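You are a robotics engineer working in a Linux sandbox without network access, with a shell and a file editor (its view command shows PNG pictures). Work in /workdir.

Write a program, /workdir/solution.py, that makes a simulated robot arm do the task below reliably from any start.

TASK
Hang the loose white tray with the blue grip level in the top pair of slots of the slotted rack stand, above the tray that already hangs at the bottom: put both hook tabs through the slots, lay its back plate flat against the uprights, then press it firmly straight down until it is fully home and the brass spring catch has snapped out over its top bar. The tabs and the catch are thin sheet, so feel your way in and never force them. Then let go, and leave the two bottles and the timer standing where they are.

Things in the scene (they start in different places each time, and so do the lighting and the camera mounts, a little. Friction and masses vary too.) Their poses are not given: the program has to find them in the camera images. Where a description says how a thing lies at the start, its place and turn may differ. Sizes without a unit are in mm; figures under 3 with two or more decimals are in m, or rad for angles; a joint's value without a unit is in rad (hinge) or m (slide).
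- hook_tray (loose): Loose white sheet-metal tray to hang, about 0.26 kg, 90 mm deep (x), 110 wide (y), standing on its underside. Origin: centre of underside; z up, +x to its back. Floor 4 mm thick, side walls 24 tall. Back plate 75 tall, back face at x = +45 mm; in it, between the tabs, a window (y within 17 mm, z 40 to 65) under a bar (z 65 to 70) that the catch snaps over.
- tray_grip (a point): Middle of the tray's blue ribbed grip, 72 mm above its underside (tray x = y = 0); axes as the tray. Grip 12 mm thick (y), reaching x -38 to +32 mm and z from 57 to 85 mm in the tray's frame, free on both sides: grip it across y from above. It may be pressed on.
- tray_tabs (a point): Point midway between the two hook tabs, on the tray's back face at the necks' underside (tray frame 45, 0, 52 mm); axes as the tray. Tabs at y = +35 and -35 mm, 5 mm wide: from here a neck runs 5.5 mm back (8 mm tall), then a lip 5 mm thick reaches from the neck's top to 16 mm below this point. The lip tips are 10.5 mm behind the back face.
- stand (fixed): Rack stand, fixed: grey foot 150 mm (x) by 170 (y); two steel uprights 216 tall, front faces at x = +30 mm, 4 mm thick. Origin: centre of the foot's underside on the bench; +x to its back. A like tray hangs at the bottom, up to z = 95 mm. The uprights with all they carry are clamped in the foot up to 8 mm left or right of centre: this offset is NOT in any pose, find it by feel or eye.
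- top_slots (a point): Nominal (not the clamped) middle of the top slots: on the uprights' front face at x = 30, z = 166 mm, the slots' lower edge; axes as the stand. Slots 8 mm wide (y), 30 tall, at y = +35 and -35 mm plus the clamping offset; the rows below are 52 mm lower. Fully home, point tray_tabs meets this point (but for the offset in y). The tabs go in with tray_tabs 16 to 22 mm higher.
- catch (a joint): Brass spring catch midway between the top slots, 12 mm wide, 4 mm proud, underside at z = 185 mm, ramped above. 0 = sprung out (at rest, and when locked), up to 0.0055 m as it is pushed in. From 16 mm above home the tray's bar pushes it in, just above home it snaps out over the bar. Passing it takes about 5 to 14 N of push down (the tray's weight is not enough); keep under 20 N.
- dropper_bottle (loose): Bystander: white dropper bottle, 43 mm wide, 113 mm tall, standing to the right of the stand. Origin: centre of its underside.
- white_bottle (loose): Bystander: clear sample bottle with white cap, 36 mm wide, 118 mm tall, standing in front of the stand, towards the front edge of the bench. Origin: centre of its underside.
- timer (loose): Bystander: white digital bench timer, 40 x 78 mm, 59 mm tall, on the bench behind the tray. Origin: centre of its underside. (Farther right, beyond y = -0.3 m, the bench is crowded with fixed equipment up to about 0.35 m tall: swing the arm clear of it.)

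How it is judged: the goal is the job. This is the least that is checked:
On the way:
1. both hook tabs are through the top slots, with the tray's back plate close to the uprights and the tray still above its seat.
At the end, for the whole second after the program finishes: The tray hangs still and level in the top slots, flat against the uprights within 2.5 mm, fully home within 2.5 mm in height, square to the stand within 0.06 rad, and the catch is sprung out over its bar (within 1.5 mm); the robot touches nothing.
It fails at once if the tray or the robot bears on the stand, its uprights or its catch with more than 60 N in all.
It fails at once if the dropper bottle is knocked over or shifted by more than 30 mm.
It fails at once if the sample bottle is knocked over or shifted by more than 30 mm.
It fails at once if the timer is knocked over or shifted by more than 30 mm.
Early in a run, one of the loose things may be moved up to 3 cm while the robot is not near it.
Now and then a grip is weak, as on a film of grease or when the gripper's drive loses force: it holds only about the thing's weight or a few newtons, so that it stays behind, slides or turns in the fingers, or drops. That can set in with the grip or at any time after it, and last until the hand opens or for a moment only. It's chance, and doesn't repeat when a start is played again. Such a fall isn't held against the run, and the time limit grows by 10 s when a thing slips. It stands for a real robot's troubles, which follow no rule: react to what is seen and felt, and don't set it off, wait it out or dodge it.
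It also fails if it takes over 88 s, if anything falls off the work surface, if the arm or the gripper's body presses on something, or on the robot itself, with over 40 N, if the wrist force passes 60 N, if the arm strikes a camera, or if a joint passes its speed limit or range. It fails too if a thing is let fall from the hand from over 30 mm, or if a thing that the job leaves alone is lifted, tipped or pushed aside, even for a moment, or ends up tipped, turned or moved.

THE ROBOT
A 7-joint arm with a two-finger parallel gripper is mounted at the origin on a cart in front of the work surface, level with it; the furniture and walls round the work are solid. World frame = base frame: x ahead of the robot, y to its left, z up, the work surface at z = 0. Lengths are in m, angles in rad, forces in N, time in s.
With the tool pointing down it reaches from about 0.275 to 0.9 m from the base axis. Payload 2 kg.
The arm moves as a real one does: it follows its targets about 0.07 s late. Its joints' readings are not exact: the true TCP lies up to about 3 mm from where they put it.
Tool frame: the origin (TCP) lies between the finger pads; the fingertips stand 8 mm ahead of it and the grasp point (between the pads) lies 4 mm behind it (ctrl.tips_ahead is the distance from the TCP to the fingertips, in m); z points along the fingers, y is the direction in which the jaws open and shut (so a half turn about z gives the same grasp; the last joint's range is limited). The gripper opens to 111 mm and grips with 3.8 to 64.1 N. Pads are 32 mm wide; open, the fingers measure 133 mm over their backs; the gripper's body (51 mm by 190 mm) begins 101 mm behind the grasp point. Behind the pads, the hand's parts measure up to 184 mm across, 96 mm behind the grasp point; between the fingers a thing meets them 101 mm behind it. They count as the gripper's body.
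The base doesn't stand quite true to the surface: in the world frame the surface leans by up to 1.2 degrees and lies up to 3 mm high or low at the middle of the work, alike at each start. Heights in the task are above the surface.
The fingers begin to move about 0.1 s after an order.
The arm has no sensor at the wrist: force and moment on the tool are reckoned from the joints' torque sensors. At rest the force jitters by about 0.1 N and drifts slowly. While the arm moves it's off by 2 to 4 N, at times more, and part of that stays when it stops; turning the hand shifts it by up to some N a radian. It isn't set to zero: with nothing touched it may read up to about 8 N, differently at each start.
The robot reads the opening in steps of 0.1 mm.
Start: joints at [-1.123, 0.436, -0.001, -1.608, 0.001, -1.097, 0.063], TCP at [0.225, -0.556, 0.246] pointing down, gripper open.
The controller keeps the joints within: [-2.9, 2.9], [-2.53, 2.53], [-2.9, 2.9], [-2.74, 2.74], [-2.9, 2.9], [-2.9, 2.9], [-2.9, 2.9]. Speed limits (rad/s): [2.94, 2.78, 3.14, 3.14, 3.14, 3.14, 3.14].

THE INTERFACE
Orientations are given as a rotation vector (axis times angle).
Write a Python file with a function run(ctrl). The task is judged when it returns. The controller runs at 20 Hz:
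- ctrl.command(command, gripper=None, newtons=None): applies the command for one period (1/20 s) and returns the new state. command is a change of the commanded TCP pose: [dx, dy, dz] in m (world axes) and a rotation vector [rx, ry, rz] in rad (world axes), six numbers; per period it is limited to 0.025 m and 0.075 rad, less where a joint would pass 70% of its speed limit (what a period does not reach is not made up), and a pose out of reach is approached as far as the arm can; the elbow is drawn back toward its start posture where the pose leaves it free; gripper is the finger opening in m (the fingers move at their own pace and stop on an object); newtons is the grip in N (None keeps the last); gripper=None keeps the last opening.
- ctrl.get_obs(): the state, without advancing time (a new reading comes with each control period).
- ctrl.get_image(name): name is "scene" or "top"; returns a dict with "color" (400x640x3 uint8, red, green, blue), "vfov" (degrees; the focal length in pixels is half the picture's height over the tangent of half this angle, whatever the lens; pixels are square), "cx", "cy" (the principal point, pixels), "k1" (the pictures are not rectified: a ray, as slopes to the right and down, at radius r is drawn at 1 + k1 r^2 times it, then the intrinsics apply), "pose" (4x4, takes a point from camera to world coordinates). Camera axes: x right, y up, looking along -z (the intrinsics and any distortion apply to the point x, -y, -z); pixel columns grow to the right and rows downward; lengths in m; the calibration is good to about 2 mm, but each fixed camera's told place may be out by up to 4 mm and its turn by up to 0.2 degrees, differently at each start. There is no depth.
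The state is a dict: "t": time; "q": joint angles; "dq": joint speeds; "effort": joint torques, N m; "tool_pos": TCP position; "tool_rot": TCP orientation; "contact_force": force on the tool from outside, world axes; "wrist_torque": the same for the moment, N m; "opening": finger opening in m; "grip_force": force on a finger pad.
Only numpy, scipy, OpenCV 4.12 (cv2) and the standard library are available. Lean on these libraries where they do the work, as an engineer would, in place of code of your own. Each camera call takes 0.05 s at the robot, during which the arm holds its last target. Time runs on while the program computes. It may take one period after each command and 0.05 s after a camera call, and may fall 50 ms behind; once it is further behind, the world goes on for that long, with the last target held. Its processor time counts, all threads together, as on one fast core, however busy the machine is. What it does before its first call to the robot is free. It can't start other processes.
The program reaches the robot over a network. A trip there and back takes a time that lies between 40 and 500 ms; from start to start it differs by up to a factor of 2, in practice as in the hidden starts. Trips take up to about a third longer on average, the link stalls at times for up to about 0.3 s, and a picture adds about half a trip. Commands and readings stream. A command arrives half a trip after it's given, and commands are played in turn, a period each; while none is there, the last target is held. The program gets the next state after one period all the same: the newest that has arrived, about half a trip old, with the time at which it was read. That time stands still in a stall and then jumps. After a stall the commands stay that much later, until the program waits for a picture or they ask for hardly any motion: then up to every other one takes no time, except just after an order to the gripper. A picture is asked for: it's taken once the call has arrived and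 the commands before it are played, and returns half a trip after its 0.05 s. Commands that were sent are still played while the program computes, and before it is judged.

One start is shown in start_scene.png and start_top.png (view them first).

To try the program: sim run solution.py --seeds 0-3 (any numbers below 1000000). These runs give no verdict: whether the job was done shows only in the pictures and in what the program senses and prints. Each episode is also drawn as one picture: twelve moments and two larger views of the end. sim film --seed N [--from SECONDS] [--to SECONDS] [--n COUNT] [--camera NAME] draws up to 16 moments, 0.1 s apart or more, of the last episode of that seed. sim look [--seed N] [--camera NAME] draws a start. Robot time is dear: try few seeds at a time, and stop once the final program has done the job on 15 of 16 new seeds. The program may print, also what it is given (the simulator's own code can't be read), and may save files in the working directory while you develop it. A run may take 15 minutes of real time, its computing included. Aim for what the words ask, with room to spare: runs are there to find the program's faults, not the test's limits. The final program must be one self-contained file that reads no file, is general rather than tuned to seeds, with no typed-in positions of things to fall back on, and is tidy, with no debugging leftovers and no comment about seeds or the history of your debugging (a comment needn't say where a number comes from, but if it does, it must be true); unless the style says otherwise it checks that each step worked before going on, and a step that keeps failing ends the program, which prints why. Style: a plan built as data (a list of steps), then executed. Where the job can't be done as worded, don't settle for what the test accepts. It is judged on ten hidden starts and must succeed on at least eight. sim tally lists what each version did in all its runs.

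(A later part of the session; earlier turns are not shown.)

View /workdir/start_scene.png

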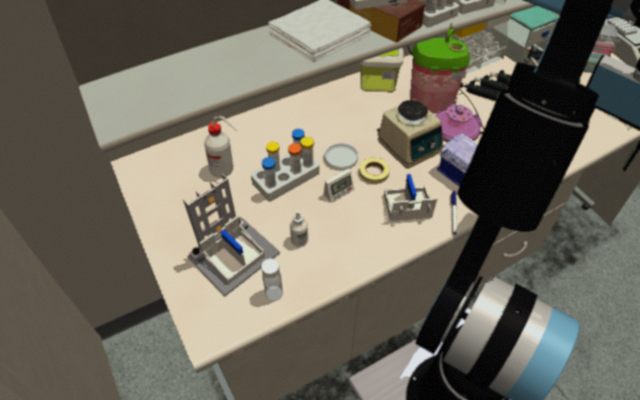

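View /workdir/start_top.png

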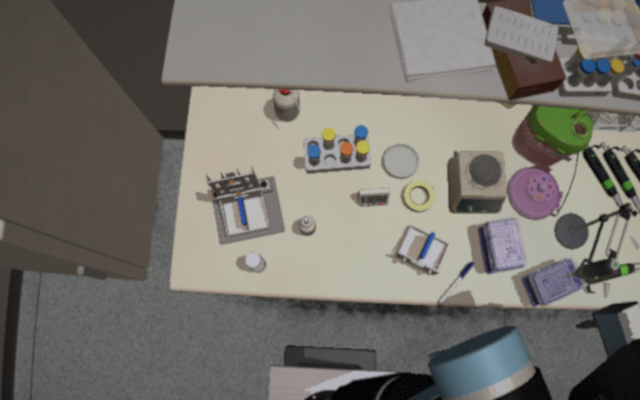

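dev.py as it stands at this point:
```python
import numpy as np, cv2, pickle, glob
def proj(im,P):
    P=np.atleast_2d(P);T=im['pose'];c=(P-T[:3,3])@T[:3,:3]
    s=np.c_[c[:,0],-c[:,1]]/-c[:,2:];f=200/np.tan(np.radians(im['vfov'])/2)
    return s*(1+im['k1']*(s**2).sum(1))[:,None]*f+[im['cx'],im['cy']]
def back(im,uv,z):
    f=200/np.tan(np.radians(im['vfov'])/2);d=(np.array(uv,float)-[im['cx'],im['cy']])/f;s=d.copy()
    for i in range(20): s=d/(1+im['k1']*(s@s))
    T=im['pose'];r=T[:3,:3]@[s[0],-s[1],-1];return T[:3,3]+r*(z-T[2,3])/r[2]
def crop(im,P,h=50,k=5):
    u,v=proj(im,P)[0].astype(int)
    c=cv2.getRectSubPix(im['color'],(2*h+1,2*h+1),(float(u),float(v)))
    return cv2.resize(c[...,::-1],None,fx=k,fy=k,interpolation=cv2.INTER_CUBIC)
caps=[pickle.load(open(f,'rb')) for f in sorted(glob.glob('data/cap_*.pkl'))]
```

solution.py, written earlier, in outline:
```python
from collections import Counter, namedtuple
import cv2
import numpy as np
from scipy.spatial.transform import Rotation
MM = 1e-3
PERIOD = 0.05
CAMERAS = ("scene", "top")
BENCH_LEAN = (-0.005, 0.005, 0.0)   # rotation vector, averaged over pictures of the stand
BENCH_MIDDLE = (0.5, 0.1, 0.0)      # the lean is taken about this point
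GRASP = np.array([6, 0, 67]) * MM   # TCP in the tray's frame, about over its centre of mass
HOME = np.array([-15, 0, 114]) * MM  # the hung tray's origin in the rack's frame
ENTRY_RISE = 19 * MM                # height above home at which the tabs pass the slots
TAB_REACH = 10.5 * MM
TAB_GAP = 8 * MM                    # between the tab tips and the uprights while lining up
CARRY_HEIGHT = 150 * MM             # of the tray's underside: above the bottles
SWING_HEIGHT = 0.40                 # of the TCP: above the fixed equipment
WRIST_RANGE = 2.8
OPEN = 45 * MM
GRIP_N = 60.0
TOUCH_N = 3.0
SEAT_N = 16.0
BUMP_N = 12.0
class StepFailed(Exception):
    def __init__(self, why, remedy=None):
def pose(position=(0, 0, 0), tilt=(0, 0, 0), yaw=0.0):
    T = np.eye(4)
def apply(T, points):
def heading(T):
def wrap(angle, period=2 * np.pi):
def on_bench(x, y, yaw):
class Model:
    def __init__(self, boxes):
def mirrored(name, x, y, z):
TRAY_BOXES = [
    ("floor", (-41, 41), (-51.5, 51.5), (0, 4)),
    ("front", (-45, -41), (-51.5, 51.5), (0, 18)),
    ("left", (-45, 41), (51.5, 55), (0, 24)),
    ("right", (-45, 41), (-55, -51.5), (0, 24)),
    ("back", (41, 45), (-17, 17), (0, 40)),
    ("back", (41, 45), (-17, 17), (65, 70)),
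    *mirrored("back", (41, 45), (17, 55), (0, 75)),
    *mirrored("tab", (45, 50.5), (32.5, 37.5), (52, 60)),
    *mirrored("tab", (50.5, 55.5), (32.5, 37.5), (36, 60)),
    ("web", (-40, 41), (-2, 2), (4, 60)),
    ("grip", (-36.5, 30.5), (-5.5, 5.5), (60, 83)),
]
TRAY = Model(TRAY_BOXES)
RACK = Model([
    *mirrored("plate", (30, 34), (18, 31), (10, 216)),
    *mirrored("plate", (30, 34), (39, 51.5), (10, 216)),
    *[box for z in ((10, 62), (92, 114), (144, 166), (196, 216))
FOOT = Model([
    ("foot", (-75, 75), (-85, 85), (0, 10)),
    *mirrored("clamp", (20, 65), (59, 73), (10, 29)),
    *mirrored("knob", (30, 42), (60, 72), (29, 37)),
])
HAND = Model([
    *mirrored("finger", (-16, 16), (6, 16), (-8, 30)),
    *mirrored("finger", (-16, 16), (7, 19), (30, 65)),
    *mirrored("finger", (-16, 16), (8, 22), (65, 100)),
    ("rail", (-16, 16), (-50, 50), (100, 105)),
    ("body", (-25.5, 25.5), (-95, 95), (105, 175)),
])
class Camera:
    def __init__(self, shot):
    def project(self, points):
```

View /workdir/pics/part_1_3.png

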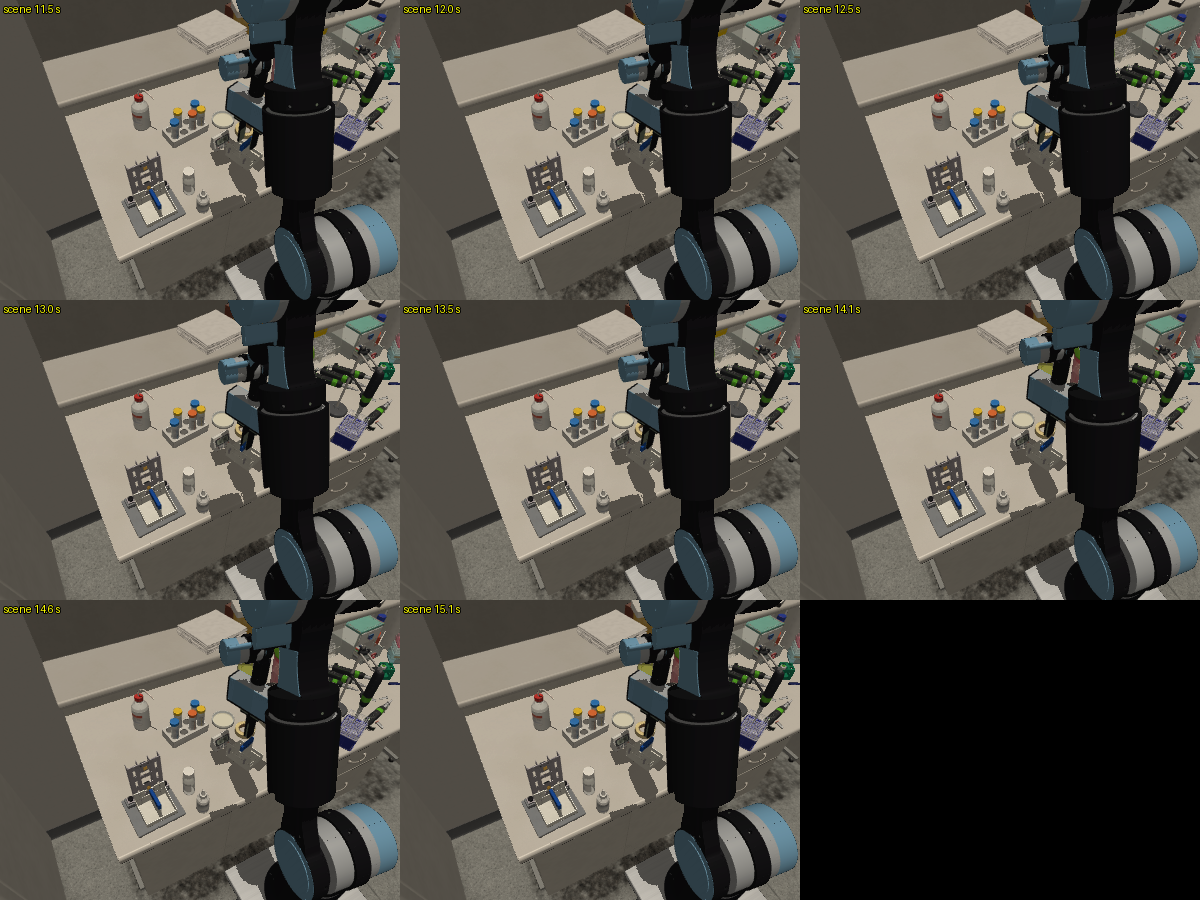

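```bash
cd /workdir; cat > exp2.py <<'E'
import pickle,time
def run(ctrl):
    j=Job(ctrl);j.find_stand();j.find_tray();j.hover();out=[]
    for d in ((0,0,.152),(0,0,.25),(0,0,.33),(0,.12,.22),(-.08,0,.22),(0,.2,.33)):
        j.arm.move(j.tray[:3,3]+d);j.arm.settle();out.append([ctrl.get_image(n) for n in CAMERAS])
    pickle.dump((out,j.tray),open('data/e2_%d.pkl'%(j.tray[0,3]*1e4),'wb'))
E
cat solution.py exp2.py > x.py; sim run x.py --seeds 5,11 | grep -v DBG; python3 -c "
from dev import *
rows=[]
for f in glob.glob('data/e2_*'):
    out,T=pickle.load(open(f,'rb'));print(T[:3,3])
    for i in (0,1): rows.append(np.hstack([crop(s[i],T[:3,3]+[0,0,.05],70,2) for s in out]))
cv2.imwrite('a.png',np.vstack(rows))"
cat > t5.py <<'E'
from solution import *
from dev import caps
np.set_printoptions(suppress=True,precision=2,linewidth=200)
for d in caps:
    cams=[Camera(d[n][0]) for n in CAMERAS]
    g=[x for x in cams[1].grips(.083) if x[0][1]>-.33];g.sort(key=lambda a:a[0][1]);c,y=g[0]
    Ts=[fit_standing_tray(cams,c,y+f) for f in (0,np.pi)]
    o=[]
    for cam in cams:
      v=View(cam,[(TRAY,T) for T,_ in Ts],margin=3);r=[]
      for T,_ in Ts:
        p=fit([v],lambda p,i:[(TRAY,pose(p)@T)],[0,0,0],[.003]*3,4)
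        l=v.trace([(TRAY,pose(p)@T)])[0]
        r.append([np.abs(v.image-v.paint(l,s)).mean() for s in (0,1)])
      o+=list(np.log(np.divide(*r)))
    print(len(g),len(cams[0].grips(.074)),np.log(Ts[0][1]/Ts[1][1]).round(2),np.array(o))
E
OPENBLAS_NUM_THREADS=1 python3 t5.py
```

View /workdir/a.png

```text
seed 5: ran (22.1 s, 1.35 s of it while the program computed)
  peaks (forces smoothed over 0.04 s; joint_speed as a share of its limit): {'wrist_N': 4.55, 'joint_speed': 0.26}
  printed:
seed 11: ran (21.51 s, 1.32 s of it while the program computed)
  peaks (forces smoothed over 0.04 s; joint_speed as a share of its limit): {'wrist_N': 3.51, 'joint_speed': 0.28}
  printed:
seed 5 drawn, picture: /workdir/pics/film_24_5.png
seed 11 drawn, picture: /workdir/pics/film_24_11.png
2 run
[ 0.44878393 -0.23706521  0.00194141]
[ 0.40190826 -0.20026476  0.00199178]
2 2 -0.55 [-0.44 -0.44 -0.22 -0.23]
2 3 -0.44 [-0.34 -0.44 -0.02 -0.06]
2 4 0.32 [0.64 0.49 0.21 0.33]
2 3 0.13 [0.2  0.29 0.16 0.16]
2 2 0.46 [0.57 0.65 0.19 0.23]
2 2 0.21 [0.31 0.3  0.16 0.12]
2 2 0.2 [0.4  0.35 0.45 0.41]
2 2 -0.64 [-0.53 -0.65 -0.56 -0.53]
2 2 0.29 [0.76 0.5  0.54 0.44]
2 2 -0.44 [-0.46 -0.49 -0.3  -0.21]
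2 3 0.59 [0.98 0.61 0.55 0.36]
2 3 -0.1 [-0.07 -0.18  0.07 -0.08]
2 3 -0.59 [-0.66 -0.58 -0.63 -0.53]
2 3 -0.01 [0.55 0.41 0.19 0.19]
2 2 -0.18 [-0.24 -0.31 -0.06 -0.1 ]
2 2 0.4 [1.11 0.81 0.59 0.5 ]
```

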